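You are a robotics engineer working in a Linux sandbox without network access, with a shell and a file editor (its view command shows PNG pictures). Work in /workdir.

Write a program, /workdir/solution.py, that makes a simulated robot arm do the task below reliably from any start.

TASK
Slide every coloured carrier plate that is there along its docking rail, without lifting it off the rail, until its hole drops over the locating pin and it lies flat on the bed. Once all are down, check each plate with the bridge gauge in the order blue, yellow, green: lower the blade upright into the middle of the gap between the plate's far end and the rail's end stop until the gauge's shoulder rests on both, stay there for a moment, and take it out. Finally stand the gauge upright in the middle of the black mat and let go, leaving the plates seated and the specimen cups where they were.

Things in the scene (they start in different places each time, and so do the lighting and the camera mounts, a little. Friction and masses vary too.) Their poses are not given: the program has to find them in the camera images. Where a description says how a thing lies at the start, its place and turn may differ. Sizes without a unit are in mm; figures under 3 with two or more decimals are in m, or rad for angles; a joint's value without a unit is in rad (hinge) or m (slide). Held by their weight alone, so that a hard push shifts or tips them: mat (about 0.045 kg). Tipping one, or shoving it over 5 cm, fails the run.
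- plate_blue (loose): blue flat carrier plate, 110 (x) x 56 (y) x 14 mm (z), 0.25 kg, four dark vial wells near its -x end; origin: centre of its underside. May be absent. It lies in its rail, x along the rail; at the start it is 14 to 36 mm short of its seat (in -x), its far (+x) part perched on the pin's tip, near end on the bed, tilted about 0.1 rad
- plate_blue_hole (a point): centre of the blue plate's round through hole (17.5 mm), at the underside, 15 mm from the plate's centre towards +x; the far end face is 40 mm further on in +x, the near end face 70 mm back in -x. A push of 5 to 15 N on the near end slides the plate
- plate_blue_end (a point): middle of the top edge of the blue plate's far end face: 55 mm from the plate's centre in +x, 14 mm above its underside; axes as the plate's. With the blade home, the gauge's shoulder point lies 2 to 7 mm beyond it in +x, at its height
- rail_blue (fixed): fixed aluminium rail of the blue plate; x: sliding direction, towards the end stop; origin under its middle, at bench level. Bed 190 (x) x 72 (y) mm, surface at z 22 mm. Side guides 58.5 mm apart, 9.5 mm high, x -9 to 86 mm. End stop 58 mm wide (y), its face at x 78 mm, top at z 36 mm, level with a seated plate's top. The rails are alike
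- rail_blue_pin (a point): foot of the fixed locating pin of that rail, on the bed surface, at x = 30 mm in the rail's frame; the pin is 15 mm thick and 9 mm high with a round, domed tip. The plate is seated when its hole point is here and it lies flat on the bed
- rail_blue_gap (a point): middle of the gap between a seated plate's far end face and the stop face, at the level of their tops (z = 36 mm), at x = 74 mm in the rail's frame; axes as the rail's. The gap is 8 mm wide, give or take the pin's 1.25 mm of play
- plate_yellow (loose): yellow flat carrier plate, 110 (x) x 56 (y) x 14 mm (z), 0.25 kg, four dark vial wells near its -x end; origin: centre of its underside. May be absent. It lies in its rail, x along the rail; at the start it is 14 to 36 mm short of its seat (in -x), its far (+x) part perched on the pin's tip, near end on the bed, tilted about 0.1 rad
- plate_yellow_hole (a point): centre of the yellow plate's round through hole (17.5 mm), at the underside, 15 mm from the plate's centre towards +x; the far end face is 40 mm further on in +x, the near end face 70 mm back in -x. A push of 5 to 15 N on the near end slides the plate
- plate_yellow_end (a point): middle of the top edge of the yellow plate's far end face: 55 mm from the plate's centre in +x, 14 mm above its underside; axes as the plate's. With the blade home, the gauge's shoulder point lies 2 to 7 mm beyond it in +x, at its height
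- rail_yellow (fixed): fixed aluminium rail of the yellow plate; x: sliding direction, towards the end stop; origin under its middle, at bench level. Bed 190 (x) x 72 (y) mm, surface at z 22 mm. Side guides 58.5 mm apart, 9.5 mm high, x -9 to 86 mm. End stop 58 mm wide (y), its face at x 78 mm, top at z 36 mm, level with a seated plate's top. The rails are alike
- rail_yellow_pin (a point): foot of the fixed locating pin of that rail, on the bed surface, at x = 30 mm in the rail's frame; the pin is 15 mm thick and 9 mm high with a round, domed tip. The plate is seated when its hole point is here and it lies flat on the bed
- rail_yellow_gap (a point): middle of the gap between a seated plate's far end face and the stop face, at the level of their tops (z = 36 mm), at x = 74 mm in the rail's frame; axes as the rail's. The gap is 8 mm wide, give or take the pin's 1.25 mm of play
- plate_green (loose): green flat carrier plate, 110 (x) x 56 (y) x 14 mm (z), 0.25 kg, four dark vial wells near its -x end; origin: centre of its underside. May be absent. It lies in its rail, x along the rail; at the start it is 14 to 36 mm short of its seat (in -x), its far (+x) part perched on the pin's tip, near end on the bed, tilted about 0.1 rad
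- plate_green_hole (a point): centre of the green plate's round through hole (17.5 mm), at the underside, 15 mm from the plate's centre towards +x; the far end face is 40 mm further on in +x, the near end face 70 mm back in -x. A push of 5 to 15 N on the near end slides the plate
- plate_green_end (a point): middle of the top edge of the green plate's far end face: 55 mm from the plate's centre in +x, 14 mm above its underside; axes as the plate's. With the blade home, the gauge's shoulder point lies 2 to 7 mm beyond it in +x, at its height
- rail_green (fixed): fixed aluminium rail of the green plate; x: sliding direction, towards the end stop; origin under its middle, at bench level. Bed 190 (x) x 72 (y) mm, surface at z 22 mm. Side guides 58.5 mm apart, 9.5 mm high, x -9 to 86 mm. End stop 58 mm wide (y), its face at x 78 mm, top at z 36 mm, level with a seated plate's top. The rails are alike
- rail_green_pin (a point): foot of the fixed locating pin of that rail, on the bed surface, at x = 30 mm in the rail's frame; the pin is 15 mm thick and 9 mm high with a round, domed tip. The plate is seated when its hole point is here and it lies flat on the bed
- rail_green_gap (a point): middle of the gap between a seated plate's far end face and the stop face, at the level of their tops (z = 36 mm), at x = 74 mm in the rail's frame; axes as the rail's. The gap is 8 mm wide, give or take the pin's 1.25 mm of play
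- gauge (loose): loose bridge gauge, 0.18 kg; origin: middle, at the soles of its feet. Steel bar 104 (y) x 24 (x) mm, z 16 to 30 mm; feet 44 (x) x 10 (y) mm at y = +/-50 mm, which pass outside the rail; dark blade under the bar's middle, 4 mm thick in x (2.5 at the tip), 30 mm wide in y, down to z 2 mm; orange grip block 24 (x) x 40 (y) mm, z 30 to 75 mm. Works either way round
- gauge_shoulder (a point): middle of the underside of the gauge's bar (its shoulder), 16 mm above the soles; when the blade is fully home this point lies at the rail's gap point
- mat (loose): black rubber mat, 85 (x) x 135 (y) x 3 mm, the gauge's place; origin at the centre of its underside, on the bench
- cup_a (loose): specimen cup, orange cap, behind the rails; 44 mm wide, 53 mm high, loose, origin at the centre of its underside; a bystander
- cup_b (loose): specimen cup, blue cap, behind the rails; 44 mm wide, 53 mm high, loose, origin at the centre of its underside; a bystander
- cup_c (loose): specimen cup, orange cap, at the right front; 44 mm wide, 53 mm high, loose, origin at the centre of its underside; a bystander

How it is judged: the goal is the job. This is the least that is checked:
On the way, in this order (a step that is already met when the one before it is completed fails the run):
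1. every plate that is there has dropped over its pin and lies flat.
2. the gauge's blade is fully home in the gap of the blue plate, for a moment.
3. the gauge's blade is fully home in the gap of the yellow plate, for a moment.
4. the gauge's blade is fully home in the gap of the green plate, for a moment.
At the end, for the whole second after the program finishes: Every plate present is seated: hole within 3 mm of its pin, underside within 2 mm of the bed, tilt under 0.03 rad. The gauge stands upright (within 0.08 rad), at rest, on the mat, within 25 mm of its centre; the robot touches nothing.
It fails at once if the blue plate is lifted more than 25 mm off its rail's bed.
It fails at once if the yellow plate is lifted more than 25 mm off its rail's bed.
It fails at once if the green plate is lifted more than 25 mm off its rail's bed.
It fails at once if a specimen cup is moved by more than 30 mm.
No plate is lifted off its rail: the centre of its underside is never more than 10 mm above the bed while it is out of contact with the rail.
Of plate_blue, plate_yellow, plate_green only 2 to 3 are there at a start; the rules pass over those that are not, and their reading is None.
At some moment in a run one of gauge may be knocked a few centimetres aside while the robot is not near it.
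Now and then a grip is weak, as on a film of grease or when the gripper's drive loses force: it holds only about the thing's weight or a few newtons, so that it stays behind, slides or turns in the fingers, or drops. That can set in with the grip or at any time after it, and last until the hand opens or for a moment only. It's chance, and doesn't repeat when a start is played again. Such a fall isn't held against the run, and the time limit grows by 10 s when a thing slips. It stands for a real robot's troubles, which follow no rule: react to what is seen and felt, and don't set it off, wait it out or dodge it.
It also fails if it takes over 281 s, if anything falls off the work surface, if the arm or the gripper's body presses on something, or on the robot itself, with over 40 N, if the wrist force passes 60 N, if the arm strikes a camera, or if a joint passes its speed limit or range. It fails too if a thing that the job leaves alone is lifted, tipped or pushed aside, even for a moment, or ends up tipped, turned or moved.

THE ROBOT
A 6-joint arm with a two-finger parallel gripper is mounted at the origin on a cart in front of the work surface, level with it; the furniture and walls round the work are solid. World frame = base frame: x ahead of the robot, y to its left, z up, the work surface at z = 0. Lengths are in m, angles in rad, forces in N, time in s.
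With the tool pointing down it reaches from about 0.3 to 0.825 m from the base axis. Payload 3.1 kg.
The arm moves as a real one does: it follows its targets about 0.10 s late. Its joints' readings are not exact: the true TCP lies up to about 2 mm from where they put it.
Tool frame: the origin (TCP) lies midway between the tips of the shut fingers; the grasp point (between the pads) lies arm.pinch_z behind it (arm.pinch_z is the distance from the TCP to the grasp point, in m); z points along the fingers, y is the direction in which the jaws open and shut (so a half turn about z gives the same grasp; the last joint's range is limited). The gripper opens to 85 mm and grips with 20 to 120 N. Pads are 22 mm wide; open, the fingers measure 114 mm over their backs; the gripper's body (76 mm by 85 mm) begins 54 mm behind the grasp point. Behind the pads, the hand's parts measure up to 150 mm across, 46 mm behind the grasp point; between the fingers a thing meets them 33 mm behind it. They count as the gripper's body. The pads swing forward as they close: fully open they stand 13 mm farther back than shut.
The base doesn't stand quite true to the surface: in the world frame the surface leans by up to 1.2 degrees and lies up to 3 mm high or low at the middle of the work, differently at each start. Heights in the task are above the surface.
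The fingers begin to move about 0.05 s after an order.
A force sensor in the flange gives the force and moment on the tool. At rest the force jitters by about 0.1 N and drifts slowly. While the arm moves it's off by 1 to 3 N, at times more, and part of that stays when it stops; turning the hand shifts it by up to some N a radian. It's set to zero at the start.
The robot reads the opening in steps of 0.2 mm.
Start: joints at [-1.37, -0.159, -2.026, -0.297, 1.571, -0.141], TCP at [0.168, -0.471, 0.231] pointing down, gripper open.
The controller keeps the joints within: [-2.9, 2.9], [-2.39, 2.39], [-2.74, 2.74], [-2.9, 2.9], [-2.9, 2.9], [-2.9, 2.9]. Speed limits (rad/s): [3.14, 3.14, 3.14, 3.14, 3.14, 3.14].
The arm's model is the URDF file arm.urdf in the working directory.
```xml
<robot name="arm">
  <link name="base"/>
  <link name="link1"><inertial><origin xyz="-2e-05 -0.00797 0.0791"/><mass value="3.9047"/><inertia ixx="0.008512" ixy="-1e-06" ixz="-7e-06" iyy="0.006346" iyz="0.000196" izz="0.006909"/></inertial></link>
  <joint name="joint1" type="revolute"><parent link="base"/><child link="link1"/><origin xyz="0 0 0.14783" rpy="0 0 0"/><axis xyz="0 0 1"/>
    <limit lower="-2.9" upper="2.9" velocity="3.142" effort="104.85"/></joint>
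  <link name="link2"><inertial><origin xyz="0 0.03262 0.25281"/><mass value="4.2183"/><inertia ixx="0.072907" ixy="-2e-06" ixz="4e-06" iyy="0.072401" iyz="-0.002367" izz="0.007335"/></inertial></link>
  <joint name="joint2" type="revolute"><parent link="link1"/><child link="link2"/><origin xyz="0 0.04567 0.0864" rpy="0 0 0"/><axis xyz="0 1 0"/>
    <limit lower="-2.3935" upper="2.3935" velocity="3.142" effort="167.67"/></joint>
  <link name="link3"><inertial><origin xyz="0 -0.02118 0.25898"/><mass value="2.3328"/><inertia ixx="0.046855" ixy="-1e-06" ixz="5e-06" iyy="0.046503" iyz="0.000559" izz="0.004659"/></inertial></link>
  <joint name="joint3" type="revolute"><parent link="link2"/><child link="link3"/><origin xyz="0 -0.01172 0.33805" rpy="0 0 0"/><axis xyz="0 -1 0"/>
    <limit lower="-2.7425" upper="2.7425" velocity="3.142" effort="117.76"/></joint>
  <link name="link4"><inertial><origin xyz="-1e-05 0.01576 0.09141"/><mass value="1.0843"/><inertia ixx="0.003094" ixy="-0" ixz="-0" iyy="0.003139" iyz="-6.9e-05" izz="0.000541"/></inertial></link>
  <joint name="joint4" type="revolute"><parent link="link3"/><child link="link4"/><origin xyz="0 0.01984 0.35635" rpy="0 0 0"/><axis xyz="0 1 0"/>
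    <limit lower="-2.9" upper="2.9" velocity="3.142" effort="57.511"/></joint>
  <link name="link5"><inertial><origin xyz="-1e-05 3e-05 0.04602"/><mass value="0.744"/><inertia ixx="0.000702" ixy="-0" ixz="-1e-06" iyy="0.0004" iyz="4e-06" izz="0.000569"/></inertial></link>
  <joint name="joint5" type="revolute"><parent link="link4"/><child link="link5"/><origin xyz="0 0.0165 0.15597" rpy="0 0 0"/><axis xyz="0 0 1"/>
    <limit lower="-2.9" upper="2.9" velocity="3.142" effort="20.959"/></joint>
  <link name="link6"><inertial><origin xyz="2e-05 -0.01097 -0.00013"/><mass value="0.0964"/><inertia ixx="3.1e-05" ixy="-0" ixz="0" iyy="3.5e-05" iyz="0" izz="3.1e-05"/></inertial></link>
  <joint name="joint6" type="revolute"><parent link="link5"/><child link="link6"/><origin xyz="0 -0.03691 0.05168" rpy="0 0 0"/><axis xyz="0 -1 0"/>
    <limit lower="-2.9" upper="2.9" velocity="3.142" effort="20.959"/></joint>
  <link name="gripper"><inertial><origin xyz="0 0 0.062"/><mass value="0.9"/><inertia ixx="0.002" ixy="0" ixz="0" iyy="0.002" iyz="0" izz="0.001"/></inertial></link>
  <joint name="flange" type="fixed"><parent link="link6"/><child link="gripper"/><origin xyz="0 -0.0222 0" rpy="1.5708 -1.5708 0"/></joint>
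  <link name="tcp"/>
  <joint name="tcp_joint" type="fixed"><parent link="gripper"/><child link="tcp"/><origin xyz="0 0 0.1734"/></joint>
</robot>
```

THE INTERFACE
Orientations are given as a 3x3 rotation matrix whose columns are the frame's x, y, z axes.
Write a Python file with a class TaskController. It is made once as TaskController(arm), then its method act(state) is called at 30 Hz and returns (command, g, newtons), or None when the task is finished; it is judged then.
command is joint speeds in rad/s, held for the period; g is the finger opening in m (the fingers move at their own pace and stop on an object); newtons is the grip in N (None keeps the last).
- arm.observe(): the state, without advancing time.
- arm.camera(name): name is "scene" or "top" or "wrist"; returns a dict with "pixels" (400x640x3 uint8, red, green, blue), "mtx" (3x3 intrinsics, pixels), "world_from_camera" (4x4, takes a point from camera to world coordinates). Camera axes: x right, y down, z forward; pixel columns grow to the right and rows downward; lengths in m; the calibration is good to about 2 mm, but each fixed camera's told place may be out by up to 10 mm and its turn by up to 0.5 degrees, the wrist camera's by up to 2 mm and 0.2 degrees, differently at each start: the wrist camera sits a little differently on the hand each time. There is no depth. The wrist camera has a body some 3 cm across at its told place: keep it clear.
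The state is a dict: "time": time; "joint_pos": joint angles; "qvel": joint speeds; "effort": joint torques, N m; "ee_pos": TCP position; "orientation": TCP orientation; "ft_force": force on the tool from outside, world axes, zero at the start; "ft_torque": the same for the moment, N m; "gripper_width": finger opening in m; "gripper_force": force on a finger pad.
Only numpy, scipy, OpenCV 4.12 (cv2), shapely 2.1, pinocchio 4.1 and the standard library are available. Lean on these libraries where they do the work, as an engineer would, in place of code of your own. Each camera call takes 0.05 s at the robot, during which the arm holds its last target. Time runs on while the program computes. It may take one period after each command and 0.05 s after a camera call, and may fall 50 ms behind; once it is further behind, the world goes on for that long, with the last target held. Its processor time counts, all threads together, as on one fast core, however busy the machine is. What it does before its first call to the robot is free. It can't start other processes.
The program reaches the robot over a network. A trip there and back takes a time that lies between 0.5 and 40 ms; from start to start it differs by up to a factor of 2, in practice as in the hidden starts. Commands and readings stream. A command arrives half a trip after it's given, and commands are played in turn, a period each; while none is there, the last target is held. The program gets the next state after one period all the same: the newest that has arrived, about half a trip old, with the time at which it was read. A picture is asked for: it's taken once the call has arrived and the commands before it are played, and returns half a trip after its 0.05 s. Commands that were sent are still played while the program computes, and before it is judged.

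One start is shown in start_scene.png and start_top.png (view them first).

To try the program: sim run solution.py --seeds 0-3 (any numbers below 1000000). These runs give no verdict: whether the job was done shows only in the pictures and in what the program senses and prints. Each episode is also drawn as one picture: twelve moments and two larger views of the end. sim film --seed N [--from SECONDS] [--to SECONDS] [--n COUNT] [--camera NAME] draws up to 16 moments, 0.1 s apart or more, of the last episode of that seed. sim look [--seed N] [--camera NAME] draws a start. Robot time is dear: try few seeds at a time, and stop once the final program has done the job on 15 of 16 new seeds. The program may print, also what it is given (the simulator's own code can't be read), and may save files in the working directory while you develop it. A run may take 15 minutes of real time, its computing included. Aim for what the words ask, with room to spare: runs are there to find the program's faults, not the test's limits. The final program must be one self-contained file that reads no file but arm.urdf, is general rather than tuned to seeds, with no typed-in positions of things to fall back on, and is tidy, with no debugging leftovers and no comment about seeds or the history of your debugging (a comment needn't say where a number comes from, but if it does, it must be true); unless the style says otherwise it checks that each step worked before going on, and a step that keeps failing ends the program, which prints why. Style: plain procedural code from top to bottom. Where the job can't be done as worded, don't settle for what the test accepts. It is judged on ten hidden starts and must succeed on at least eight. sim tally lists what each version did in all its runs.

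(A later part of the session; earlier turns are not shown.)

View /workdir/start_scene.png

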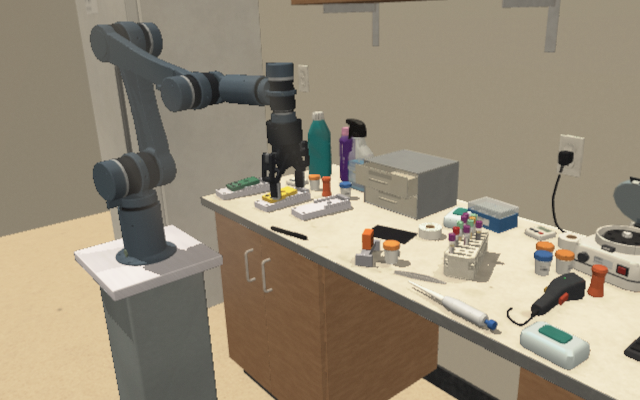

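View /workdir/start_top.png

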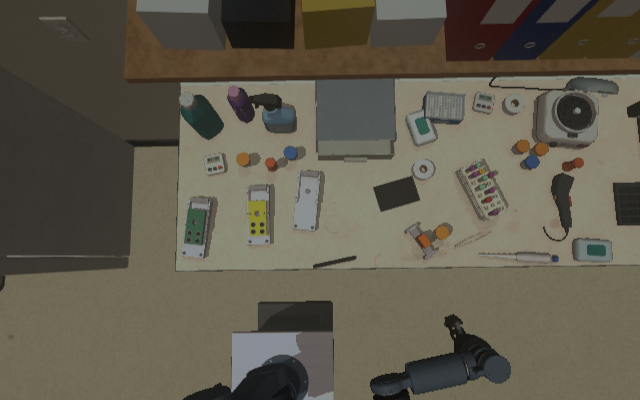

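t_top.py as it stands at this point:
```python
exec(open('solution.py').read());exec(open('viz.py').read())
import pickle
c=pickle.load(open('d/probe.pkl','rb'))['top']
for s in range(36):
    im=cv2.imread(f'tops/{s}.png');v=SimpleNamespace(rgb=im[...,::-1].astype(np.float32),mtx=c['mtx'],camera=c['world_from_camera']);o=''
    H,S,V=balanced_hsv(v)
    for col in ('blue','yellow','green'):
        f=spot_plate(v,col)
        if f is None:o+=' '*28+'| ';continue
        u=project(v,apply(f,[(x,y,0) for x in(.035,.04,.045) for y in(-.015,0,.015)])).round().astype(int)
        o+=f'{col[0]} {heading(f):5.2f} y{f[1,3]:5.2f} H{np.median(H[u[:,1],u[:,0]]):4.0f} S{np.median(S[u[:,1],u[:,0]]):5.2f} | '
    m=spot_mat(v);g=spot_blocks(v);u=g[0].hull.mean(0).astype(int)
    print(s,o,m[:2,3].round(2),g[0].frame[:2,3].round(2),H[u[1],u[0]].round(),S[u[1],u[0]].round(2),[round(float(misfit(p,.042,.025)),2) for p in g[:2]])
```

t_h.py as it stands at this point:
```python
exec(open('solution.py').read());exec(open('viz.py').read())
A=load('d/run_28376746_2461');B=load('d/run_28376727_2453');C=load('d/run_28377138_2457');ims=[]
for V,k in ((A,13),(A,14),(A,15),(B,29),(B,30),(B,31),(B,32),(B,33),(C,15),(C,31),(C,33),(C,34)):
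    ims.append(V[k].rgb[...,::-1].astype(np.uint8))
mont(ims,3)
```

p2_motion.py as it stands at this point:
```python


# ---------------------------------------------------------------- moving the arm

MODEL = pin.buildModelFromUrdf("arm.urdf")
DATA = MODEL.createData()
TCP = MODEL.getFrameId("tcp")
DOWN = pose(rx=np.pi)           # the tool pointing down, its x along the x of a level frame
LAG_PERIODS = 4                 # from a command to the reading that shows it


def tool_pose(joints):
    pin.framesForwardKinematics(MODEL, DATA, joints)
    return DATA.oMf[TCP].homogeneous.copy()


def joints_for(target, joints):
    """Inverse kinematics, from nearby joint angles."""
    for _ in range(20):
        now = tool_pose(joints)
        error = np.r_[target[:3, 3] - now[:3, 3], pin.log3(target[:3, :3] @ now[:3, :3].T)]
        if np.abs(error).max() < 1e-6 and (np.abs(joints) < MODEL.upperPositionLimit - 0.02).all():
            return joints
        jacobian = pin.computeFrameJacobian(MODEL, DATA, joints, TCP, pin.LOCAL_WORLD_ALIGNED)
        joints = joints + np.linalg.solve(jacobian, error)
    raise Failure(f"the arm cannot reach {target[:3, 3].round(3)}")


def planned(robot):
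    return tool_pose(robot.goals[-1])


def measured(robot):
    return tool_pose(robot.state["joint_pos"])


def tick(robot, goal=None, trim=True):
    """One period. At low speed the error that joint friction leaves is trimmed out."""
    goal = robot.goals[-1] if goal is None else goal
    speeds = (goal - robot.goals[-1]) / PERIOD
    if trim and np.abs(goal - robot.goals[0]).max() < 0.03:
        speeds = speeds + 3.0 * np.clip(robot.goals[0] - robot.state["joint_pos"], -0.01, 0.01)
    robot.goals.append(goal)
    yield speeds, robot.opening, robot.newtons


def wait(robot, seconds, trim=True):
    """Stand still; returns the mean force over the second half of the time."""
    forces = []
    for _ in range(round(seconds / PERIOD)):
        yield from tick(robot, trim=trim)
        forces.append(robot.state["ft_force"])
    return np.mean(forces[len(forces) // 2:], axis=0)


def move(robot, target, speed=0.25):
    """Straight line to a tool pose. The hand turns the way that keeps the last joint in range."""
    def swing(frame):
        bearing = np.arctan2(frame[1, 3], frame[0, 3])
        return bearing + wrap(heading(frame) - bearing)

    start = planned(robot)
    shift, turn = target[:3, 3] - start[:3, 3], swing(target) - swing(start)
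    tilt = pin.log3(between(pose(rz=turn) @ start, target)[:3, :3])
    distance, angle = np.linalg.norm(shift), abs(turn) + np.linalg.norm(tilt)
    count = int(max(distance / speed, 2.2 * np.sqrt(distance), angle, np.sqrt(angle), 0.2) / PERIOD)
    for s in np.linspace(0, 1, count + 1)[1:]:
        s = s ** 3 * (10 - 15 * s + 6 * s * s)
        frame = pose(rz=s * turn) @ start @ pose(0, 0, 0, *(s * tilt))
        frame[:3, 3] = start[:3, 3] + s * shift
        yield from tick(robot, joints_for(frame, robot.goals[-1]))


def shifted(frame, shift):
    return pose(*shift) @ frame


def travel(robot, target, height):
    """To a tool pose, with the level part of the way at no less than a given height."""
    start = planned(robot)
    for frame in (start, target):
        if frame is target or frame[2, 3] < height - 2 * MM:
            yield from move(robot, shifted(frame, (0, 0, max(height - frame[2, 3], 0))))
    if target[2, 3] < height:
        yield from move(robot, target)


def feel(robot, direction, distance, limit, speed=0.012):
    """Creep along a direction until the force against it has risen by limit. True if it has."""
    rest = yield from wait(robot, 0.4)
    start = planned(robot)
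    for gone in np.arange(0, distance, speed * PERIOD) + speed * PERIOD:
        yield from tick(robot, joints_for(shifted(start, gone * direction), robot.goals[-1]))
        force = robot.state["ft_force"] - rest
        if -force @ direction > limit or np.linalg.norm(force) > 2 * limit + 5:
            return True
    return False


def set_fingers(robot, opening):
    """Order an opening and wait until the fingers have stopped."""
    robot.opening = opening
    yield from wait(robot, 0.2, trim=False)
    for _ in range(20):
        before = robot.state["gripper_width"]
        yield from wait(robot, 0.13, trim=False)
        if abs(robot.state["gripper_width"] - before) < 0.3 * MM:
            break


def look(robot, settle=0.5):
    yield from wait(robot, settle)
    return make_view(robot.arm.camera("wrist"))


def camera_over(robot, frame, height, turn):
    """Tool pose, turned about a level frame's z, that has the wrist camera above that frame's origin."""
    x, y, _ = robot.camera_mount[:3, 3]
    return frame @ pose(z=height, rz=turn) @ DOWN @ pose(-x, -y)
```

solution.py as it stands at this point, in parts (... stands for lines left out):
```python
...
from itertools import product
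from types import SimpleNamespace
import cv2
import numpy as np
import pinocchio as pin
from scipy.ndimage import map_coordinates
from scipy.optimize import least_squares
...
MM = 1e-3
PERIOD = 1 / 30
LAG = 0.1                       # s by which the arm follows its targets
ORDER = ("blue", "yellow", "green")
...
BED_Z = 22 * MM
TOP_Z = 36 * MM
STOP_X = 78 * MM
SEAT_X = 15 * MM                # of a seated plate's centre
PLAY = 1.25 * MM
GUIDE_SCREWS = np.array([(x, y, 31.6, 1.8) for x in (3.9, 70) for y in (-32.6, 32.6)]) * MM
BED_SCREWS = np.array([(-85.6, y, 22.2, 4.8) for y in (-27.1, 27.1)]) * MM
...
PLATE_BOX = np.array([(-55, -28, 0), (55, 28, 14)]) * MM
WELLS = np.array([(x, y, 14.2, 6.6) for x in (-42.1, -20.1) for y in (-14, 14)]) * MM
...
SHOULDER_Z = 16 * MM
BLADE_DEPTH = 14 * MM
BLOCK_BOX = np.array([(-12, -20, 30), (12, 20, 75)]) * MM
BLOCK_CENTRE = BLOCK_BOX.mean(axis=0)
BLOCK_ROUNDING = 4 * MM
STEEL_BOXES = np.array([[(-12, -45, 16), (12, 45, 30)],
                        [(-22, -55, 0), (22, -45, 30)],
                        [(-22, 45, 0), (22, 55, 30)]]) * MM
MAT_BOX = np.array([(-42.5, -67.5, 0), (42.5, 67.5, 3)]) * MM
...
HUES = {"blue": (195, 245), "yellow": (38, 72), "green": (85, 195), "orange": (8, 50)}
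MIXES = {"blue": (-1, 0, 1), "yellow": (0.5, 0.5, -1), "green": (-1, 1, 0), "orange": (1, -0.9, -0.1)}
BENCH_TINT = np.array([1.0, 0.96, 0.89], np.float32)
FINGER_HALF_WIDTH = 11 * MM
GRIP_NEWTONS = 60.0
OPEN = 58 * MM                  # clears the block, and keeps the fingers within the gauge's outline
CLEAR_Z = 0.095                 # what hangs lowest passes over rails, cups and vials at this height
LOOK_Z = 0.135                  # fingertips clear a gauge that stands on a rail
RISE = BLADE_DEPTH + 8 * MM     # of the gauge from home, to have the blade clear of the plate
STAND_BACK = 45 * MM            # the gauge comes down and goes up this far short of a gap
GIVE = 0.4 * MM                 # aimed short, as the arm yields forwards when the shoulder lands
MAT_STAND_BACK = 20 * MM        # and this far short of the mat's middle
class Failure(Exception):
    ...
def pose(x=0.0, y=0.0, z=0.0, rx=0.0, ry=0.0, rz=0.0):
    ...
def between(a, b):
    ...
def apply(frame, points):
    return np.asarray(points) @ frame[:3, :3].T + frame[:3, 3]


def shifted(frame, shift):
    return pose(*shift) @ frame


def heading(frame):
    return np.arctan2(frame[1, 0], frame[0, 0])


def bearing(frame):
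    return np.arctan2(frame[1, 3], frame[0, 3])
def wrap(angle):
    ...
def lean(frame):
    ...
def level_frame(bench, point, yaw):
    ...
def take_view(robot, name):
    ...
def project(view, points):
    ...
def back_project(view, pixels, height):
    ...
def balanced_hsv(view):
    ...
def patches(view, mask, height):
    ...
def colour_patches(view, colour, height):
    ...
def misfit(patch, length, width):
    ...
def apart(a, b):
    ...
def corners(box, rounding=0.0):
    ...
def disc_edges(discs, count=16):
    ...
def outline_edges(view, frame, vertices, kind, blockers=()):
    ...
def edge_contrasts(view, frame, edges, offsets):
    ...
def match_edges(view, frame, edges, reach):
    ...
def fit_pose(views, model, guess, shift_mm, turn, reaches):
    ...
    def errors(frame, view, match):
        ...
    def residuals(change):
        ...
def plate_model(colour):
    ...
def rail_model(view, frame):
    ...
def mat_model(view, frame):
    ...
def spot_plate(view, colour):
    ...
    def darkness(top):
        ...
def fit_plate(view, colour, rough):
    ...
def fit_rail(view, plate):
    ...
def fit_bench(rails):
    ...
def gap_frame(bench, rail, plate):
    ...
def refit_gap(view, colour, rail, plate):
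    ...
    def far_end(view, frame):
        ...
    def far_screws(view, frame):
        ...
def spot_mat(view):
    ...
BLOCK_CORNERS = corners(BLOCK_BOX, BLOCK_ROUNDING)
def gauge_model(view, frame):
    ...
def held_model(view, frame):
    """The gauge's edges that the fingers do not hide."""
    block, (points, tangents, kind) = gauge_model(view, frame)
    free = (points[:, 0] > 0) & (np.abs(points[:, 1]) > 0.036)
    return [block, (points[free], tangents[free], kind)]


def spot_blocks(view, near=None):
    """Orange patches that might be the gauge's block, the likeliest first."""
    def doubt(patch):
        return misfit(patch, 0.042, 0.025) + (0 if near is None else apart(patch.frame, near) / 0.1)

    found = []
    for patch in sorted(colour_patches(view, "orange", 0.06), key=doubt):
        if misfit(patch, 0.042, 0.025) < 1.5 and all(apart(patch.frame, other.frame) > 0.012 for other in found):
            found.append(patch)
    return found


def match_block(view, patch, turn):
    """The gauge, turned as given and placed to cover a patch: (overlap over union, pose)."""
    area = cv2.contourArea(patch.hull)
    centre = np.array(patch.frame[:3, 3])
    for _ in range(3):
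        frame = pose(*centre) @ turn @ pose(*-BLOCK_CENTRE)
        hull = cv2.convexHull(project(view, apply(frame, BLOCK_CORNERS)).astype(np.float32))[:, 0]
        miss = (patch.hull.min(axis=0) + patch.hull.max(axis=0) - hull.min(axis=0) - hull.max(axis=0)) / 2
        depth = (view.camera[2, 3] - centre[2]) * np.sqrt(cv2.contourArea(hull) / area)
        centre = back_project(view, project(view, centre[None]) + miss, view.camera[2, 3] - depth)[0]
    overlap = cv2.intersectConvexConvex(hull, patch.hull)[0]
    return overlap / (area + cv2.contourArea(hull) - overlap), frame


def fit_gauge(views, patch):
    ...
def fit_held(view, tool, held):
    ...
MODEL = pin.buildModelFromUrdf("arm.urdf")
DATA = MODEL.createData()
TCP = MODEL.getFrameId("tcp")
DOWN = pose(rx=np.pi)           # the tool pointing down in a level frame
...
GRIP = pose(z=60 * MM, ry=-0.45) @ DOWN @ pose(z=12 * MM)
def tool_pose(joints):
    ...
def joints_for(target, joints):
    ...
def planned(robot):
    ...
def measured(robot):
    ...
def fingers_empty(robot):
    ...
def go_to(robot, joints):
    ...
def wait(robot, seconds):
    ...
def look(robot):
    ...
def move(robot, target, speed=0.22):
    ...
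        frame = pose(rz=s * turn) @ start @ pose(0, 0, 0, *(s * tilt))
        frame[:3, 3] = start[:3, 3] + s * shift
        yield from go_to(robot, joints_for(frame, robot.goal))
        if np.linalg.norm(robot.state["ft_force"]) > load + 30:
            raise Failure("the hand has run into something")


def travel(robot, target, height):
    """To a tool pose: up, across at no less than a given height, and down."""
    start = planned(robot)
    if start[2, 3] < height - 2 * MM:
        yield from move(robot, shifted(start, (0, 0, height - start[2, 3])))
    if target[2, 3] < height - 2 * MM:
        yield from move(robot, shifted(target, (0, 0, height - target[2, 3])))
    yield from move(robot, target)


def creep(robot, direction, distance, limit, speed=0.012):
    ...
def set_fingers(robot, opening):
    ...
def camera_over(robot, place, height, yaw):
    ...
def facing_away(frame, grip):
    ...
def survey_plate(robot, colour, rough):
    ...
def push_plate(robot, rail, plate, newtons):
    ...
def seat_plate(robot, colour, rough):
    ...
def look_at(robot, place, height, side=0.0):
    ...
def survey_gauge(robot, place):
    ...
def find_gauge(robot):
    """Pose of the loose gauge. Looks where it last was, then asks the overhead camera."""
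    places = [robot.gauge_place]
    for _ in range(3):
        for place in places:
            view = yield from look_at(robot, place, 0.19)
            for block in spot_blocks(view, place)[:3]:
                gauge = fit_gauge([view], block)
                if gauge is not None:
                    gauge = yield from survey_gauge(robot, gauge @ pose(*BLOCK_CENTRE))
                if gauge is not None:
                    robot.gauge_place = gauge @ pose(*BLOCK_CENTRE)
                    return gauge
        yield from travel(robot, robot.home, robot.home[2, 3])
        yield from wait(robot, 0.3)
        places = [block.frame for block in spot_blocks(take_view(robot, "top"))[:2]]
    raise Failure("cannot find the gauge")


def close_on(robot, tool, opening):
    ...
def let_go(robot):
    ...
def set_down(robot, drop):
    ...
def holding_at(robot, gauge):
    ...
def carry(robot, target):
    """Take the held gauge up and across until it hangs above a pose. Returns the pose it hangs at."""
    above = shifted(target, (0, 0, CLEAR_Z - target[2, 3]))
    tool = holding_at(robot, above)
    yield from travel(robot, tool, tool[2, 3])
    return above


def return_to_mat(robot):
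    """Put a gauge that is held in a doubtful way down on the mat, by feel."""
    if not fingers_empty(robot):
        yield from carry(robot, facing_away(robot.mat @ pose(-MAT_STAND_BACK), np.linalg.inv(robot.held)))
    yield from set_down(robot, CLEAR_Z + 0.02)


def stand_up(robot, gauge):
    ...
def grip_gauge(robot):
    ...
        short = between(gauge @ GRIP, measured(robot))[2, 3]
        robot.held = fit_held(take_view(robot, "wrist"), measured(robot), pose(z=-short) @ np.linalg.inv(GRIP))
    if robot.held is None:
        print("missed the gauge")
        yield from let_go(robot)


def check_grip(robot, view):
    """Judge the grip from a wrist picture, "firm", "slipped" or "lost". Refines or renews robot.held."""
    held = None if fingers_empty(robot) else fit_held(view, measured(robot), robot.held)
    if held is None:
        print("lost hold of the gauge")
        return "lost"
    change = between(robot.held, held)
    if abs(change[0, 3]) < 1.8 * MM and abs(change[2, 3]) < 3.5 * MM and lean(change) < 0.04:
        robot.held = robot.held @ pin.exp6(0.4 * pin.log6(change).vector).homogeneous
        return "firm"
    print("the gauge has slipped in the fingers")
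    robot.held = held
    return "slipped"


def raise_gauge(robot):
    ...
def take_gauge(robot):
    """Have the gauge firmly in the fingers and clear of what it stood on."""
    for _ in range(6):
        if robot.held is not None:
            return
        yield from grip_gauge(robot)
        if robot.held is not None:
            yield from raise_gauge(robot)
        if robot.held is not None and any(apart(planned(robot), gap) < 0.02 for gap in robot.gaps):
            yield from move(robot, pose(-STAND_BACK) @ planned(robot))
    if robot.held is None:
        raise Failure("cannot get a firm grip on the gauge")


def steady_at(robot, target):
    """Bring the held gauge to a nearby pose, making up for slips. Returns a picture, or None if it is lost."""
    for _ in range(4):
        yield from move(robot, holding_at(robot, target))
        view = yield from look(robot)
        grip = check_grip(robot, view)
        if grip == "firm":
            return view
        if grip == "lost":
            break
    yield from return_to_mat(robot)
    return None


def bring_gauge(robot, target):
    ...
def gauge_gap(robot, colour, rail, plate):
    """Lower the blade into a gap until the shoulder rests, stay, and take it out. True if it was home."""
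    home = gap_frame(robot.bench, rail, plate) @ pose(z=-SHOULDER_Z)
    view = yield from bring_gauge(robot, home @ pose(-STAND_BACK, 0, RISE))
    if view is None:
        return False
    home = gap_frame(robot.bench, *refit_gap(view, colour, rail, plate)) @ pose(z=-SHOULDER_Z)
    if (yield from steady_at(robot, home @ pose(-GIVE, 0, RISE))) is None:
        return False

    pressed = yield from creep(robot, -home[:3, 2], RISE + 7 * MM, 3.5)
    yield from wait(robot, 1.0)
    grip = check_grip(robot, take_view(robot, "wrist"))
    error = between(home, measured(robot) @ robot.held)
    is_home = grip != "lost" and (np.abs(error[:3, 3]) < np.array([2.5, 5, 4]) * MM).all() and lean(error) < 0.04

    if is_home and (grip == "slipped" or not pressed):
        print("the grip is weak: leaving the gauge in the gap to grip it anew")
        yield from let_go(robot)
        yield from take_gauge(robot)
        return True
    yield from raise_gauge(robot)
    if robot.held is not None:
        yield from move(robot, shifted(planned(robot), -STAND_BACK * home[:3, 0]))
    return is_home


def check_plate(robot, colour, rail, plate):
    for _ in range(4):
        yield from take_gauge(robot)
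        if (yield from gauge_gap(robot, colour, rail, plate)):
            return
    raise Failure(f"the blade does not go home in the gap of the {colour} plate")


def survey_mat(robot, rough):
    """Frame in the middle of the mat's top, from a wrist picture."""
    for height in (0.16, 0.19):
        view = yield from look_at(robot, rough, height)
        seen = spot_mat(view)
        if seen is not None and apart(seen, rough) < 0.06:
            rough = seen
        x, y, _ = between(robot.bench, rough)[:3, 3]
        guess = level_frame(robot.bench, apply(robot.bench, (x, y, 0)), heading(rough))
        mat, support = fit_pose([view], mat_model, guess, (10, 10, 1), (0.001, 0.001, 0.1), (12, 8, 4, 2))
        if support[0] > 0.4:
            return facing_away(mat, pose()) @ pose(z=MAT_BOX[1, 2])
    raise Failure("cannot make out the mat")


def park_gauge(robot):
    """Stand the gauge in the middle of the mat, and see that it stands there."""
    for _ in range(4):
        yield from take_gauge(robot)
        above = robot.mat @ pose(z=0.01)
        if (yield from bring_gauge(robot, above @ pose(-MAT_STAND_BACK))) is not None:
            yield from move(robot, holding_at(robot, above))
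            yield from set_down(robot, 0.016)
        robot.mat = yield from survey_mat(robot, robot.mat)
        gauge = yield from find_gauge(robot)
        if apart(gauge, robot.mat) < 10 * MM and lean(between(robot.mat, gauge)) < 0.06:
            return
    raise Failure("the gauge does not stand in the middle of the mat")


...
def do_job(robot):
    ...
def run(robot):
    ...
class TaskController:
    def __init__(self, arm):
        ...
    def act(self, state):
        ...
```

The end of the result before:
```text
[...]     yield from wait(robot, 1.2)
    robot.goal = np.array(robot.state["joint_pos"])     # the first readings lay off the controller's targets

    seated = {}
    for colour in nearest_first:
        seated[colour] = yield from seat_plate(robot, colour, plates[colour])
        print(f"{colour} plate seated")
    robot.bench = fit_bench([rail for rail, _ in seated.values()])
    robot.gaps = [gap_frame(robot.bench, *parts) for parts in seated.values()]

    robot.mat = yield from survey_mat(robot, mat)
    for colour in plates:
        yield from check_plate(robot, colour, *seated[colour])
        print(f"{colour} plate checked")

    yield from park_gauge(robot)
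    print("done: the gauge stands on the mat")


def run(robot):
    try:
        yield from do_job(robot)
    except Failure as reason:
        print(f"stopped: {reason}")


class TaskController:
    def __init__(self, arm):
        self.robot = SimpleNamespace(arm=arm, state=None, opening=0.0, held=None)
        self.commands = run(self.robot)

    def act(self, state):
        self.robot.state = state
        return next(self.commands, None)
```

```bash
cd /workdir; python - <<'E'
exec(open('ed.py').read());load_('solution.py')
cut("def move(","def travel(",'''def straight_line(start, target, speed):
    """Tool poses, one per period, along a line. The hand turns the way that keeps the last joint in range."""
    yaws = [bearing(frame) + wrap(heading(frame) - bearing(frame)) for frame in (start, target)]
    shift, turn = target[:3, 3] - start[:3, 3], yaws[1] - yaws[0]
    tilt = pin.log3(between(pose(rz=turn) @ start, target)[:3, :3])
    distance, angle = np.linalg.norm(shift), abs(turn) + 2 * np.linalg.norm(tilt)
    count = int(max(distance / speed, 2.8 * np.sqrt(distance), angle, np.sqrt(angle), 0.2) / PERIOD)
    for s in np.linspace(0, 1, count + 1)[1:]:
        s = s ** 3 * (10 - 15 * s + 6 * s * s)
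        frame = pose(rz=s * turn) @ start @ pose(0, 0, 0, *(s * tilt))
        frame[:3, 3] = start[:3, 3] + s * shift
        yield frame


def reachable(robot, waypoints):
    """Whether the arm can follow lines through tool poses with its elbow, wrist and camera in the clear."""
    joints = robot.goal
    for target in waypoints:
        for frame in [*straight_line(tool_pose(joints), target, 1.0)][::3] + [target]:
            try:
                joints = joints_for(frame, joints)
            except Failure:
                return False
            lowest = min(DATA.oMi[4].translation[2], (frame @ robot.camera_mount)[2, 3])
            if lowest < 0.1 or not 0.35 < -joints[2] < 2.69 or np.sin(joints[4]) < 0.3 or abs(joints[5]) > 2.8:
                return False
    return True


def move(robot, target, speed=0.2):
    load = np.linalg.norm(robot.state["ft_force"])
    for frame in straight_line(planned(robot), target, speed):
        yield from go_to(robot, joints_for(frame, robot.goal))
        if np.linalg.norm(robot.state["ft_force"]) > load + 30:
            raise Failure("the hand has run into something")


def converge(robot):
    """Wait, for a while at the most, until joint friction has let the tool arrive where it was sent."""
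    for _ in range(12):
        if apart(measured(robot), planned(robot)) < 0.6 * MM:
            break
        yield from wait(robot, 0.2)


def at_height(frame, height):
    return shifted(frame, (0, 0, height - frame[2, 3]))


''')
rep("shifted(start, (0, 0, height - start[2, 3]))","at_height(start, height)")
rep("shifted(target, (0, 0, height - target[2, 3]))","at_height(target, height)")
rep("shifted(target, (0, 0, CLEAR_Z - target[2, 3]))","at_height(target, CLEAR_Z)")
blk='''def at_height(frame, height):
    return shifted(frame, (0, 0, height - frame[2, 3]))


'''
rep(blk,"");rep("def heading(frame):",blk+"def heading(frame):")
cut("def return_to_mat","def check_grip",'''def return_to_mat(robot, stand=None):
    """Put a gauge that is held in a doubtful way down on the mat, by feel."""
    if not fingers_empty(robot):
        yield from carry(robot, robot.mat @ pose(-MAT_STAND_BACK) if stand is None else stand)
    yield from set_down(robot, CLEAR_Z + 0.02)


def plan_righting(robot, gauge):
    """How to get an awkwardly placed gauge upright on the mat: (tool pose, opening, pose to stand it at).

    The jaws close along the block's more level axis. The gauge's tilt is shared between the hand that
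    picks it up and the hand that puts it down; leaning little, and not towards the wall, is preferred.
    """
    up = gauge[2, :3]
    across_y = abs(up[0]) + 0.1 > abs(up[1])
    plans = []
    for share, flip, yaw in product((0.4, 0.5, 0.6, 0.7, 0.8), (0, np.pi), np.arange(8) * np.pi / 4):
        if across_y:
            tip = pose(ry=share * np.arctan2(up[0], up[2])) @ pose(rz=flip)
        else:
            tip = pose(rx=-share * np.arctan2(up[1], up[2])) @ pose(rz=flip + np.pi / 2)
        hand, stand = pose(*BLOCK_CENTRE) @ tip, robot.mat @ pose(-MAT_STAND_BACK / 2, rz=yaw)
        cost = sum(lean(frame) ** 2 + max(frame[0, 2], 0) for frame in (gauge @ hand, stand @ hand))
        plans.append((cost + 0.2 * abs(np.sin(yaw)), gauge @ hand @ DOWN, stand, stand @ hand @ DOWN))
    for _, pick, stand, put in sorted(plans, key=lambda plan: plan[0]):
        if reachable(robot, [at_height(pick @ pose(z=-0.04), LOOK_Z), pick, shifted(pick, (0, 0, 0.1)),
                             shifted(put, (0, 0, CLEAR_Z)), put, put @ pose(z=-0.05)]):
            return pick, OPEN if across_y else OPEN - 16 * MM, stand
    raise Failure("the gauge lies where the hand cannot pick it up")


def right_gauge(robot, gauge):
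    """Stand a gauge that cannot be gripped in the usual way on the mat."""
    print("the gauge has toppled or stands awkwardly: moving it to the mat")
    tool, opening, stand = plan_righting(robot, gauge)
    if (yield from close_on(robot, tool, opening)):
        robot.held = between(measured(robot), gauge)
        yield from move(robot, shifted(planned(robot), (0, 0, 0.1)), speed=0.06)
    yield from return_to_mat(robot, stand)


def grip_gauge(robot):
    """Find the gauge and close the fingers on its block. Sets robot.held if that worked."""
    robot.opening = OPEN
    gauge = facing_away((yield from find_gauge(robot)), GRIP)
    tilt = lean(between(robot.bench, gauge))
    if tilt < 0.07:
        gauge = level_frame(robot.bench, apply(gauge, BLOCK_CENTRE), heading(gauge)) @ pose(*-BLOCK_CENTRE)
    tool = gauge @ GRIP
    if tilt > 0.35 or not reachable(robot, [at_height(tool @ pose(z=-0.04), LOOK_Z), tool]):
        yield from right_gauge(robot, gauge)
        return
    if (yield from close_on(robot, tool, OPEN)):
        short = between(tool, measured(robot))[2, 3]
        robot.held = fit_held(take_view(robot, "wrist"), measured(robot), pose(z=-short) @ np.linalg.inv(GRIP))
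    if robot.held is None:
        print("missed the gauge")
        yield from let_go(robot)


''')
rep('''def steady_at(robot, target):''','''def steady_at(robot, target, speed=0.2):''')
rep("        yield from move(robot, holding_at(robot, target))\n","        yield from move(robot, holding_at(robot, target), speed)\n")
rep("home @ pose(-GIVE, 0, RISE))) is None:\n        return False\n\n","home @ pose(-GIVE, 0, RISE), speed=0.035)) is None:\n        return False\n    yield from converge(robot)\n\n")
rep("-STAND_BACK * home[:3, 0]))","-STAND_BACK * home[:3, 0]), speed=0.05)")
rep("pose(-STAND_BACK) @ planned(robot))","pose(-STAND_BACK) @ planned(robot), speed=0.05)")
rep("holding_at(robot, above))\n            yield from set_down","holding_at(robot, above), speed=0.03)\n            yield from set_down")
cut("def check_plate","def survey_mat",'''def check_plate(robot, colour, rail, plate):
    """Gauge a plate's gap. If the blade twice fails to go home, the gauge is gripped anew."""
    for attempt in range(5):
        yield from take_gauge(robot)
        if (yield from gauge_gap(robot, colour, rail, plate)):
            return
        print(f"the blade did not get home at the {colour} plate")
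        if attempt % 2 and robot.held is not None:
            yield from return_to_mat(robot)
    raise Failure(f"the blade does not go home in the gap of the {colour} plate")


''')
cut("def spot_blocks","def match_block",'''def spot_blocks(view, near=None):
    """Orange patches that might be the gauge's block, seen from its top or its side; the likeliest first."""
    def unlike(patch):
        return min(misfit(patch, 0.042, 0.025), misfit(patch, 0.044, 0.039) + 0.15)

    def doubt(patch):
        return unlike(patch) + (0 if near is None else apart(patch.frame, near) / 0.1)

    found = []
    for patch in sorted(colour_patches(view, "orange", 0.06), key=doubt):
        if unlike(patch) < 1.5 and all(apart(patch.frame, other.frame) > 0.012 for other in found):
            found.append(patch)
    return found


''')
rep('spot_blocks(take_view(robot, "top"))[:2]','spot_blocks(take_view(robot, "top"))[:3]')
save()
E
python t_top.py | sed 's/.*|  //' | paste - - 
cat > t_p.py <<'E'
exec(open('solution.py').read());exec(open('viz.py').read())
import time
V=load('d/run_28376727_2453');rng=np.random.default_rng(0)
r=SimpleNamespace(camera_mount=between(V[0].tool,V[0].camera),mat=pose(.54,-.35,.003,rz=.1))
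q0=np.array([0,.2,-2.,-.6,1.57,0]);ok={}
for name,tilt,z in(('side',pose(ry=1.65),.03),('end',pose(rx=1.57),.055),('up',pose(),.052)):
    n=0;T=0;tl=[]
    for i in range(30):
        p=[rng.uniform(.42,.64),rng.uniform(-.4,.28),z];g=pose(*p,rz=rng.uniform(-3.14,3.14))@tilt@pose(*-BLOCK_CENTRE)
        r.goal=joints_for(camera_over(r,pose(*p),LOOK_Z,0),q0);t=time.time()
        if name=='up':
            tool=facing_away(g,GRIP)@GRIP
            if reachable(r,[at_height(tool@pose(z=-.04),LOOK_Z),tool]): tl.append(-1);n+=1;continue
            print('awk',np.round(p,2))
        try: pk,o,st=plan_righting(r,g);n+=1;tl.append(max(lean(pk@DOWN),lean(st@between(g,pk)@DOWN)))
        except Failure: print('fail',np.round(p,2),g[:3,2].round(1))
        T=max(T,time.time()-t)
    print(name,n,round(T,1),np.round(tl,1))
E
python t_p.py
```

```text
[ 0.48 -0.26] [ 0.54 -0.33] 23.0 0.8 [0.24, 0.33]	[ 0.62 -0.39] [ 0.52 -0.23] 26.0 0.78 [0.17, 0.63]
[ 0.6  -0.38] [ 0.45 -0.38] 26.0 0.83 [0.11, 0.32]	[ 0.6 -0.4] [ 0.45 -0.32] 24.0 0.76 [0.28, 0.62]
[ 0.58 -0.37] [ 0.42 -0.3 ] 33.0 0.76 [0.27, 0.64]	[ 0.54 -0.38] [ 0.43 -0.42] 32.0 0.74 [0.21, 0.3]
[ 0.64 -0.26] [ 0.45 -0.3 ] 34.0 0.67 [0.24, 0.36]	[ 0.57 -0.43] [ 0.44 -0.33] 32.0 0.76 [0.18, 0.64]
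[ 0.58 -0.37] [ 0.43 -0.33] 34.0 0.76 [0.16, 0.33]	[ 0.46 -0.44] [ 0.43 -0.28] 34.0 0.69 [0.26, 0.31]
[ 0.47 -0.4 ] [ 0.51 -0.21] 24.0 0.71 [0.19, 0.36]	[ 0.57 -0.31] [ 0.42 -0.4 ] 24.0 0.86 [0.25, 0.31]
[ 0.5  -0.28] [ 0.53 -0.39] 34.0 0.75 [0.26, 0.36]	[ 0.57 -0.29] [ 0.56 -0.45] 24.0 0.71 [0.23, 0.6]
[ 0.54 -0.46] [ 0.47 -0.34] 25.0 0.78 [0.32, 0.64]	[ 0.62 -0.31] [ 0.47 -0.39] 36.0 0.6 [0.14, 0.66]
[ 0.61 -0.37] [ 0.44 -0.3 ] 30.0 0.76 [0.23, 0.3]	[ 0.66 -0.28] [ 0.54 -0.39] 25.0 0.69 [0.19, 0.35]
[ 0.59 -0.29] [ 0.43 -0.42] 24.0 0.78 [0.15, 0.26]	[ 0.54 -0.34] [ 0.44 -0.35] 28.0 0.72 [0.15, 0.67]
[ 0.6  -0.35] [ 0.44 -0.31] 22.0 0.71 [0.15, 0.64]	[ 0.5  -0.32] [ 0.42 -0.24] 30.0 0.7 [0.19, 0.4]
[ 0.52 -0.47] [ 0.46 -0.37] 37.0 0.73 [0.27, 0.35]	[ 0.53 -0.4 ] [ 0.48 -0.25] 24.0 0.86 [0.17, 0.38]
[ 0.54 -0.5 ] [ 0.42 -0.41] 39.0 0.76 [0.24, 0.26]	[ 0.61 -0.28] [ 0.46 -0.29] 22.0 0.73 [0.18, 0.45]
[ 0.59 -0.36] [ 0.44 -0.36] 32.0 0.67 [0.27, 0.32]	[ 0.59 -0.33] [ 0.45 -0.39] 28.0 0.78 [0.1, 0.68]
[ 0.53 -0.28] [ 0.5 -0.4] 30.0 0.75 [0.28, 0.38]	[ 0.46 -0.43] [ 0.56 -0.31] 25.0 0.82 [0.15, 0.27]
[ 0.54 -0.37] [ 0.43 -0.34] 25.0 0.81 [0.13, 0.28]	[ 0.64 -0.31] [ 0.51 -0.34] 34.0 0.65 [0.16, 0.38]
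[ 0.57 -0.25] [ 0.44 -0.27] 38.0 0.78 [0.11, 0.52]	[ 0.57 -0.38] [ 0.45 -0.32] 30.0 0.82 [0.14, 0.65]
[ 0.56 -0.36] [ 0.45 -0.37] 28.0 0.66 [0.22, 0.39]	[ 0.56 -0.44] [ 0.49 -0.28] 24.0 0.65 [0.21, 0.66]
fail [0.63 0.15 0.03] [-1.  -0.  -0.1]
fail [0.47 0.2  0.03] [-0.9 -0.4 -0.1]
fail [0.51 0.02 0.03] [-1.   0.  -0.1]
side 27 0.6 [1.2 1.2 1.2 1.2 1.2 1.2 1.  1.2 1.2 1.  1.  1.2 1.  1.2 1.  1.  1.2 1.2 1.  1.  1.  1.3 1.2 1.  1.  1.  1. ]
fail [ 0.6  -0.07  0.06] [-1.   0.1  0. ]
fail [0.6  0.23 0.06] [-1.  -0.1  0. ]
fail [ 0.62 -0.25  0.06] [-0.7  0.7  0. ]
fail [ 0.64 -0.19  0.06] [-0.9  0.4  0. ]
end 26 0.7 [0.8 0.8 0.8 0.8 0.8 0.8 0.8 0.8 0.8 0.9 0.8 0.9 0.8 0.8 0.8 0.8 0.8 1.1 0.8 0.8 0.8 0.8 0.8 0.8 0.8 0.9]
up 30 0 [-1 -1 -1 -1 -1 -1 -1 -1 -1 -1 -1 -1 -1 -1 -1 -1 -1 -1 -1 -1 -1 -1 -1 -1 -1 -1 -1 -1 -1 -1]
```

```bash
cd /workdir; python - <<'E'
exec(open('ed.py').read());load_('solution.py')
rep('''            lowest = min(DATA.oMi[4].translation[2], (frame @ robot.camera_mount)[2, 3])
            if lowest < 0.1 or not 0.35 < -joints[2] < 2.69 or np.sin(joints[4]) < 0.3 or abs(joints[5]) > 2.8:
                return False
''','''            if DATA.oMi[4].translation[2] < 0.1 or (frame @ robot.camera_mount)[2, 3] < 0.078:
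                return False
            if not 0.35 < -joints[2] < 2.69 or np.sin(joints[4]) < 0.3 or abs(joints[5]) > 2.8:
                return False
''')
save()
E
python t_p.py
mk(){ (cat solution.py; echo "DROPS=$2"; cat devtail.py) > $1; }
mk devB.py "[('carry',1,2.0,.4,.055),('steady_at',7,.5,.4,.055)]"
mk devC.py "[('steady_at',1,0,.4,.055)]"
sim run devB.py --seeds 13 & sim run devC.py --seeds 15 & wait
```

```text
fail [0.63 0.15 0.03] [-1.  -0.  -0.1]
fail [0.47 0.2  0.03] [-0.9 -0.4 -0.1]
fail [0.51 0.02 0.03] [-1.   0.  -0.1]
side 27 0.6 [1.  1.  1.  0.8 1.  1.  0.8 1.2 0.8 0.8 0.8 1.  0.8 1.  0.8 0.8 1.  1.  0.8 0.8 0.8 1.3 1.  0.8 0.8 0.8 0.8]
end 30 0.2 [0.8 0.8 0.8 0.9 0.9 0.8 0.8 0.8 0.8 0.8 0.8 0.9 0.9 0.8 0.9 0.8 0.8 0.8 0.8 0.8 1.1 0.8 0.8 0.8 0.8 0.8 0.8 0.9 0.8 0.9]
up 30 0 [-1 -1 -1 -1 -1 -1 -1 -1 -1 -1 -1 -1 -1 -1 -1 -1 -1 -1 -1 -1 -1 -1 -1 -1 -1 -1 -1 -1 -1 -1]
seed 13: ran (67.23 s, 4.41 s of it while the program computed)
  peaks (forces smoothed over 0.04 s; joint_speed as a share of its limit): {'wrist_N': 15.14, 'joint_speed': 0.67}
  printed:
    [0.0] d/run_29611758_2634
    [18.9] rail 3 [ 494.508 -145.066    0.829    0.002    0.005    0.149] [0.97 1.  ] plate [16.261 -0.536 21.329  0.009 -0.007  0.027]
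    [18.9] yellow plate seated
    [34.4] rail 5 [519.244 231.68    2.797   0.005   0.008  -0.15 ] [0.97 1.  ] plate [16.004  0.124 20.192  0.003  0.006  0.001]
    [34.4] blue plate seated
    [34.4] bench [0.    0.    4.77  0.006 0.006 0.   ]
    [40.4] gauge 7 6 [ 526.263 -451.362   -5.153    0.009   -0.016    1.962] [1.   0.78]
    [43.2] gauge 9 42 [ 525.504 -451.93    -2.099    0.018    0.003    1.962] [0.69 0.68]
    [51.3] INJECT carry 1 2.0 0.4
    [56.4] lost hold of the gauge
    [57.8] the blade did not get home at the blue plate
    [59.9] gauge 13 42 [ 461.75  -315.153   17.739   -1.512    0.709    1.678] [0.69 0.6 ]
    [64.1] gauge 15 42 [ 457.975 -318.82    22.848   -1.595    0.882    1.627] [1.   0.77]
    [64.1] the gauge has toppled or stands awkwardly: moving it to the mat
    [64.1] stopped: the gauge lies where the hand cannot pick it up
seed 15: ran (68.34 s, 6.06 s of it while the program computed)
  peaks (forces smoothed over 0.04 s; joint_speed as a share of its limit): {'wrist_N': 21.37, 'joint_speed': 0.65}
  printed:
    [0.0] d/run_29611745_2638
    [17.0] rail 3 [521.443 -95.965  -2.537   0.017  -0.008  -0.015] [1. 1.] plate [16.217  0.229 21.933 -0.005 -0.012 -0.001]
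    [17.0] yellow plate seated
    [32.1] rail 5 [455.132 134.835   0.89    0.015  -0.008   0.026] [1. 1.] plate [16.097 -0.476 21.116 -0.003 -0.004  0.001]
    [32.1] blue plate seated
    [32.1] bench [ 0.     0.    -5.015  0.017 -0.008 -0.   ]
    [37.8] gauge 7 42 NONE [0.818 0.511]
    [37.8] gauge 7 42 NONE [0.406 0.3  ]
    [43.7] gauge 9 6 [ 379.654 -409.339  -10.87     0.019   -0.01     0.679] [1.   0.81]
    [46.5] gauge 11 42 [ 379.2   -409.507   -8.007    0.023    0.001    0.681] [0.75 0.71]
    [57.8] INJECT steady_at 1 0 0.4
    [58.6] lost hold of the gauge
    [60.0] the blade did not get home at the blue plate
    [61.6] gauge 15 42 [471.434 134.909  34.04    1.928  -0.022  -2.273] [0.97 0.66]
    [65.3] gauge 17 42 [475.645 134.027  50.149   2.194   0.09   -2.19 ] [0.89 0.85]
    [65.3] the gauge has toppled or stands awkwardly: moving it to the mat
    [65.3] stopped: the gauge lies where the hand cannot pick it up
seed 13 drawn, picture: /workdir/pics/film_15_13.png
1 run
seed 15 drawn, picture: /workdir/pics/film_16_15.png
1 run
```

```bash
cd /workdir; python - <<'E'
exec(open('ed.py').read());load_('solution.py')
cut("def plan_righting","def right_gauge",'''def plan_righting(robot, gauge):
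    """How to get an awkwardly placed gauge onto the mat: (tool pose, opening, pose to put it in).

    The jaws close along the block's more level axis. The gauge's tilt is shared between the hand that
    picks it up and the hand that stands it down; leaning little, and not towards the wall, is preferred.
    As a last resort it is laid crosswise on the mat, from where it can be stood up.
    """
    up = gauge[2, :3]
    across_y = abs(up[0]) + 0.1 > abs(up[1])
    tilt = np.array([0, np.arctan2(up[0], up[2]), 0] if across_y else [-np.arctan2(up[1], up[2]), 0, 0])
    spot = robot.mat @ pose(-MAT_STAND_BACK / 2)
    options = [(share, spot @ pose(rz=yaw), 0.2 * abs(np.sin(yaw)))
               for share in (0.4, 0.5, 0.6, 0.7) for yaw in np.arange(8) * np.pi / 4]
    if across_y:
        options += [(1.0, spot @ pose(z=0.02, rz=yaw) @ pose(0, 0, 0, *-tilt) @ pose(*-BLOCK_CENTRE), 10.0)
                    for yaw in (-np.pi / 2, np.pi / 2)]
    plans = []
    for (share, goal, cost), flip in product(options, (0, np.pi)):
        hand = pose(*BLOCK_CENTRE, *(share * tilt)) @ pose(rz=flip + (0 if across_y else np.pi / 2))
        cost += sum(lean(frame) ** 2 + max(frame[0, 2], 0) for frame in (gauge @ hand, goal @ hand))
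        plans.append((cost, gauge @ hand @ DOWN, goal, goal @ hand @ DOWN))
    for _, pick, goal, put in sorted(plans, key=lambda plan: plan[0]):
        if reachable(robot, [at_height(pick @ pose(z=-0.04), LOOK_Z), pick, shifted(pick, (0, 0, 0.1)),
                             shifted(put, (0, 0, CLEAR_Z)), put, put @ pose(z=-0.05)]):
            return pick, OPEN if across_y else OPEN - 16 * MM, goal
    raise Failure("the gauge lies where the hand cannot pick it up")


''')
rep('"""Stand a gauge that cannot be gripped in the usual way on the mat."""','"""Move a gauge that cannot be gripped in the usual way to the mat."""')
rep("tool, opening, stand = plan","tool, opening, goal = plan");rep("return_to_mat(robot, stand)","return_to_mat(robot, goal)")
rep("def return_to_mat(robot, stand=None)","def return_to_mat(robot, goal=None)");rep("if stand is None else stand","if goal is None else goal")
save()
E
python t_p.py
mk(){ (cat solution.py; echo "DROPS=$2"; cat devtail.py) > $1; }
mk devB.py "[('carry',1,2.0,.4,.055)]"
mk devC.py "[('steady_at',1,0,.4,.055)]"
sim run devB.py --seeds 13 & sim run devC.py --seeds 15 & wait
```

```text
side 30 0.5 [1.  1.  1.  0.  0.8 1.  1.  0.8 1.2 0.8 0.8 0.8 1.  0.8 1.  0.8 0.8 0.  1.  1.  0.8 0.8 0.8 0.  1.  0.  0.8 0.8 0.8 0.8]
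end 30 0.2 [0.8 0.8 0.8 0.9 0.9 0.8 0.8 0.8 0.8 0.8 0.8 0.9 0.9 0.8 0.9 0.8 0.8 0.8 0.8 0.8 1.1 0.8 0.8 0.8 0.8 0.8 0.8 0.9 0.8 0.9]
up 30 0 [-1 -1 -1 -1 -1 -1 -1 -1 -1 -1 -1 -1 -1 -1 -1 -1 -1 -1 -1 -1 -1 -1 -1 -1 -1 -1 -1 -1 -1 -1]
seed 15: ran (89.38 s, 6.3 s of it while the program computed)
  peaks (forces smoothed over 0.04 s; joint_speed as a share of its limit): {'wrist_N': 42.04, 'joint_speed': 0.65}
  printed:
    [0.0] d/run_29793449_2700
    [17.1] rail 3 [521.461 -95.956  -2.485   0.018  -0.009  -0.015] [1. 1.] plate [16.231  0.231 21.854 -0.003 -0.012 -0.002]
    [17.1] yellow plate seated
    [32.3] rail 5 [455.118 134.851   0.93    0.016  -0.008   0.026] [1. 1.] plate [16.131 -0.322 21.164 -0.002 -0.012  0.   ]
    [32.3] blue plate seated
    [32.3] bench [ 0.     0.    -5.241  0.017 -0.008 -0.   ]
    [37.9] gauge 7 6 [ 379.372 -408.666  -11.044    0.024   -0.025    0.684] [1.   0.96]
    [40.9] gauge 9 42 [ 379.243 -409.449   -7.984    0.024   -0.       0.68 ] [0.75 0.67]
    [52.3] INJECT steady_at 1 0 0.4
    [53.1] lost hold of the gauge
    [54.5] the blade did not get home at the blue plate
    [56.1] gauge 13 42 [470.84  135.617  33.456   1.957  -0.074  -2.233] [0.9 0.6]
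    [59.8] gauge 15 42 [475.584 134.994  49.618   2.196   0.082  -2.196] [0.93 0.82]
    [59.8] the gauge has toppled or stands awkwardly: moving it to the mat
    [80.5] gauge 16 42 [ 583.765 -362.816   23.869   -1.109    1.306    0.888] [1.   0.78]
    [84.0] gauge 18 42 [ 583.135 -362.596   17.463   -1.013    1.305    0.972] [0.79 0.89]
    [84.0] the gauge has toppled or stands awkwardly: moving it to the mat
    [89.3] stopped: the hand has run into something
seed 15 drawn, picture: /workdir/pics/film_17_15.png
1 run
seed 13: ran (144.99 s, 5.98 s of it while the program computed)
  peaks (forces smoothed over 0.04 s; joint_speed as a share of its limit): {'wrist_N': 18.37, 'joint_speed': 0.67}
  printed:
    [0.0] d/run_29793463_2701
    [18.9] rail 3 [ 494.532 -145.054    0.928    0.002    0.004    0.15 ] [0.98 1.  ] plate [16.266 -0.563 21.27   0.005 -0.01   0.027]
    [18.9] yellow plate seated
    [34.4] rail 5 [519.202 231.599   2.697   0.003   0.009  -0.151] [0.95 1.  ] plate [16.046  0.16  20.402  0.004  0.001  0.001]
    [34.4] blue plate seated
    [34.4] bench [ 0.     0.     4.81   0.005  0.006 -0.   ]
    [40.3] gauge 7 6 [ 528.752 -450.978  -12.946   -0.041   -0.069    1.96 ] [1.   0.78]
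    [43.1] gauge 9 42 [ 525.582 -451.739   -2.786    0.018   -0.001    1.961] [0.68 0.73]
    [51.3] INJECT carry 1 2.0 0.4
    [56.4] lost hold of the gauge
    [57.8] the blade did not get home at the blue plate
    [59.9] gauge 13 42 [ 442.64  -324.057   19.139   -1.316    1.129    1.357] [0.92 0.86]
    [64.2] gauge 15 42 [ 443.798 -322.062   23.209   -1.331    1.111    1.35 ] [1.   0.82]
    [64.2] the gauge has toppled or stands awkwardly: moving it to the mat
    [93.4] gauge 16 6 [ 544.325 -286.202    4.037    0.006    0.009    0.537] [1.  0.9]
    [96.1] gauge 18 42 [ 544.347 -286.258    3.316    0.01    -0.002    0.539] [0.68 0.87]
    [109.2] refit 22 [array([0.94]), array([1.])] [ 2.436 -0.857] [ 1.929 -0.906] gap 7.22
    [113.9]   insert True lat [ 0.1 -0.2 -0.4  0.   0.1  0.1  0.2  0.2  0.2  0.2] Fx [0.3 0.9 0.4 0.2 0.7] rest [-0.4 -0.2  4. ] end [  0.8  -0.1 -20.9]
    [117.5] blue plate checked
    [122.0] refit 27 [array([0.65]), array([1.])] [ 2.317 -1.191] [ 0.813 -2.294] gap 8.11
    [126.8]   insert True lat [-0.1 -0.4 -0.5 -0.4 -0.  -0.  -0.1 -0.1 -0.1 -0.1  0.2] Fx [0.3 0.3 0.4 0.3 1. ] rest [-0.1  0.3  5. ] end [  0.7  -0.7 -22. ]
    [130.4] yellow plate checked
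    [140.7] gauge 34 6 [ 542.807 -295.549    4.001    0.006   -0.006    2.888] [1.   0.96]
    [143.4] gauge 36 6 [ 542.523 -295.526    3.422    0.007    0.005   -0.254] [0.78 0.88]
    [143.4] done: the gauge stands on the mat
seed 13 drawn, picture: /workdir/pics/film_18_13.png
1 run
```

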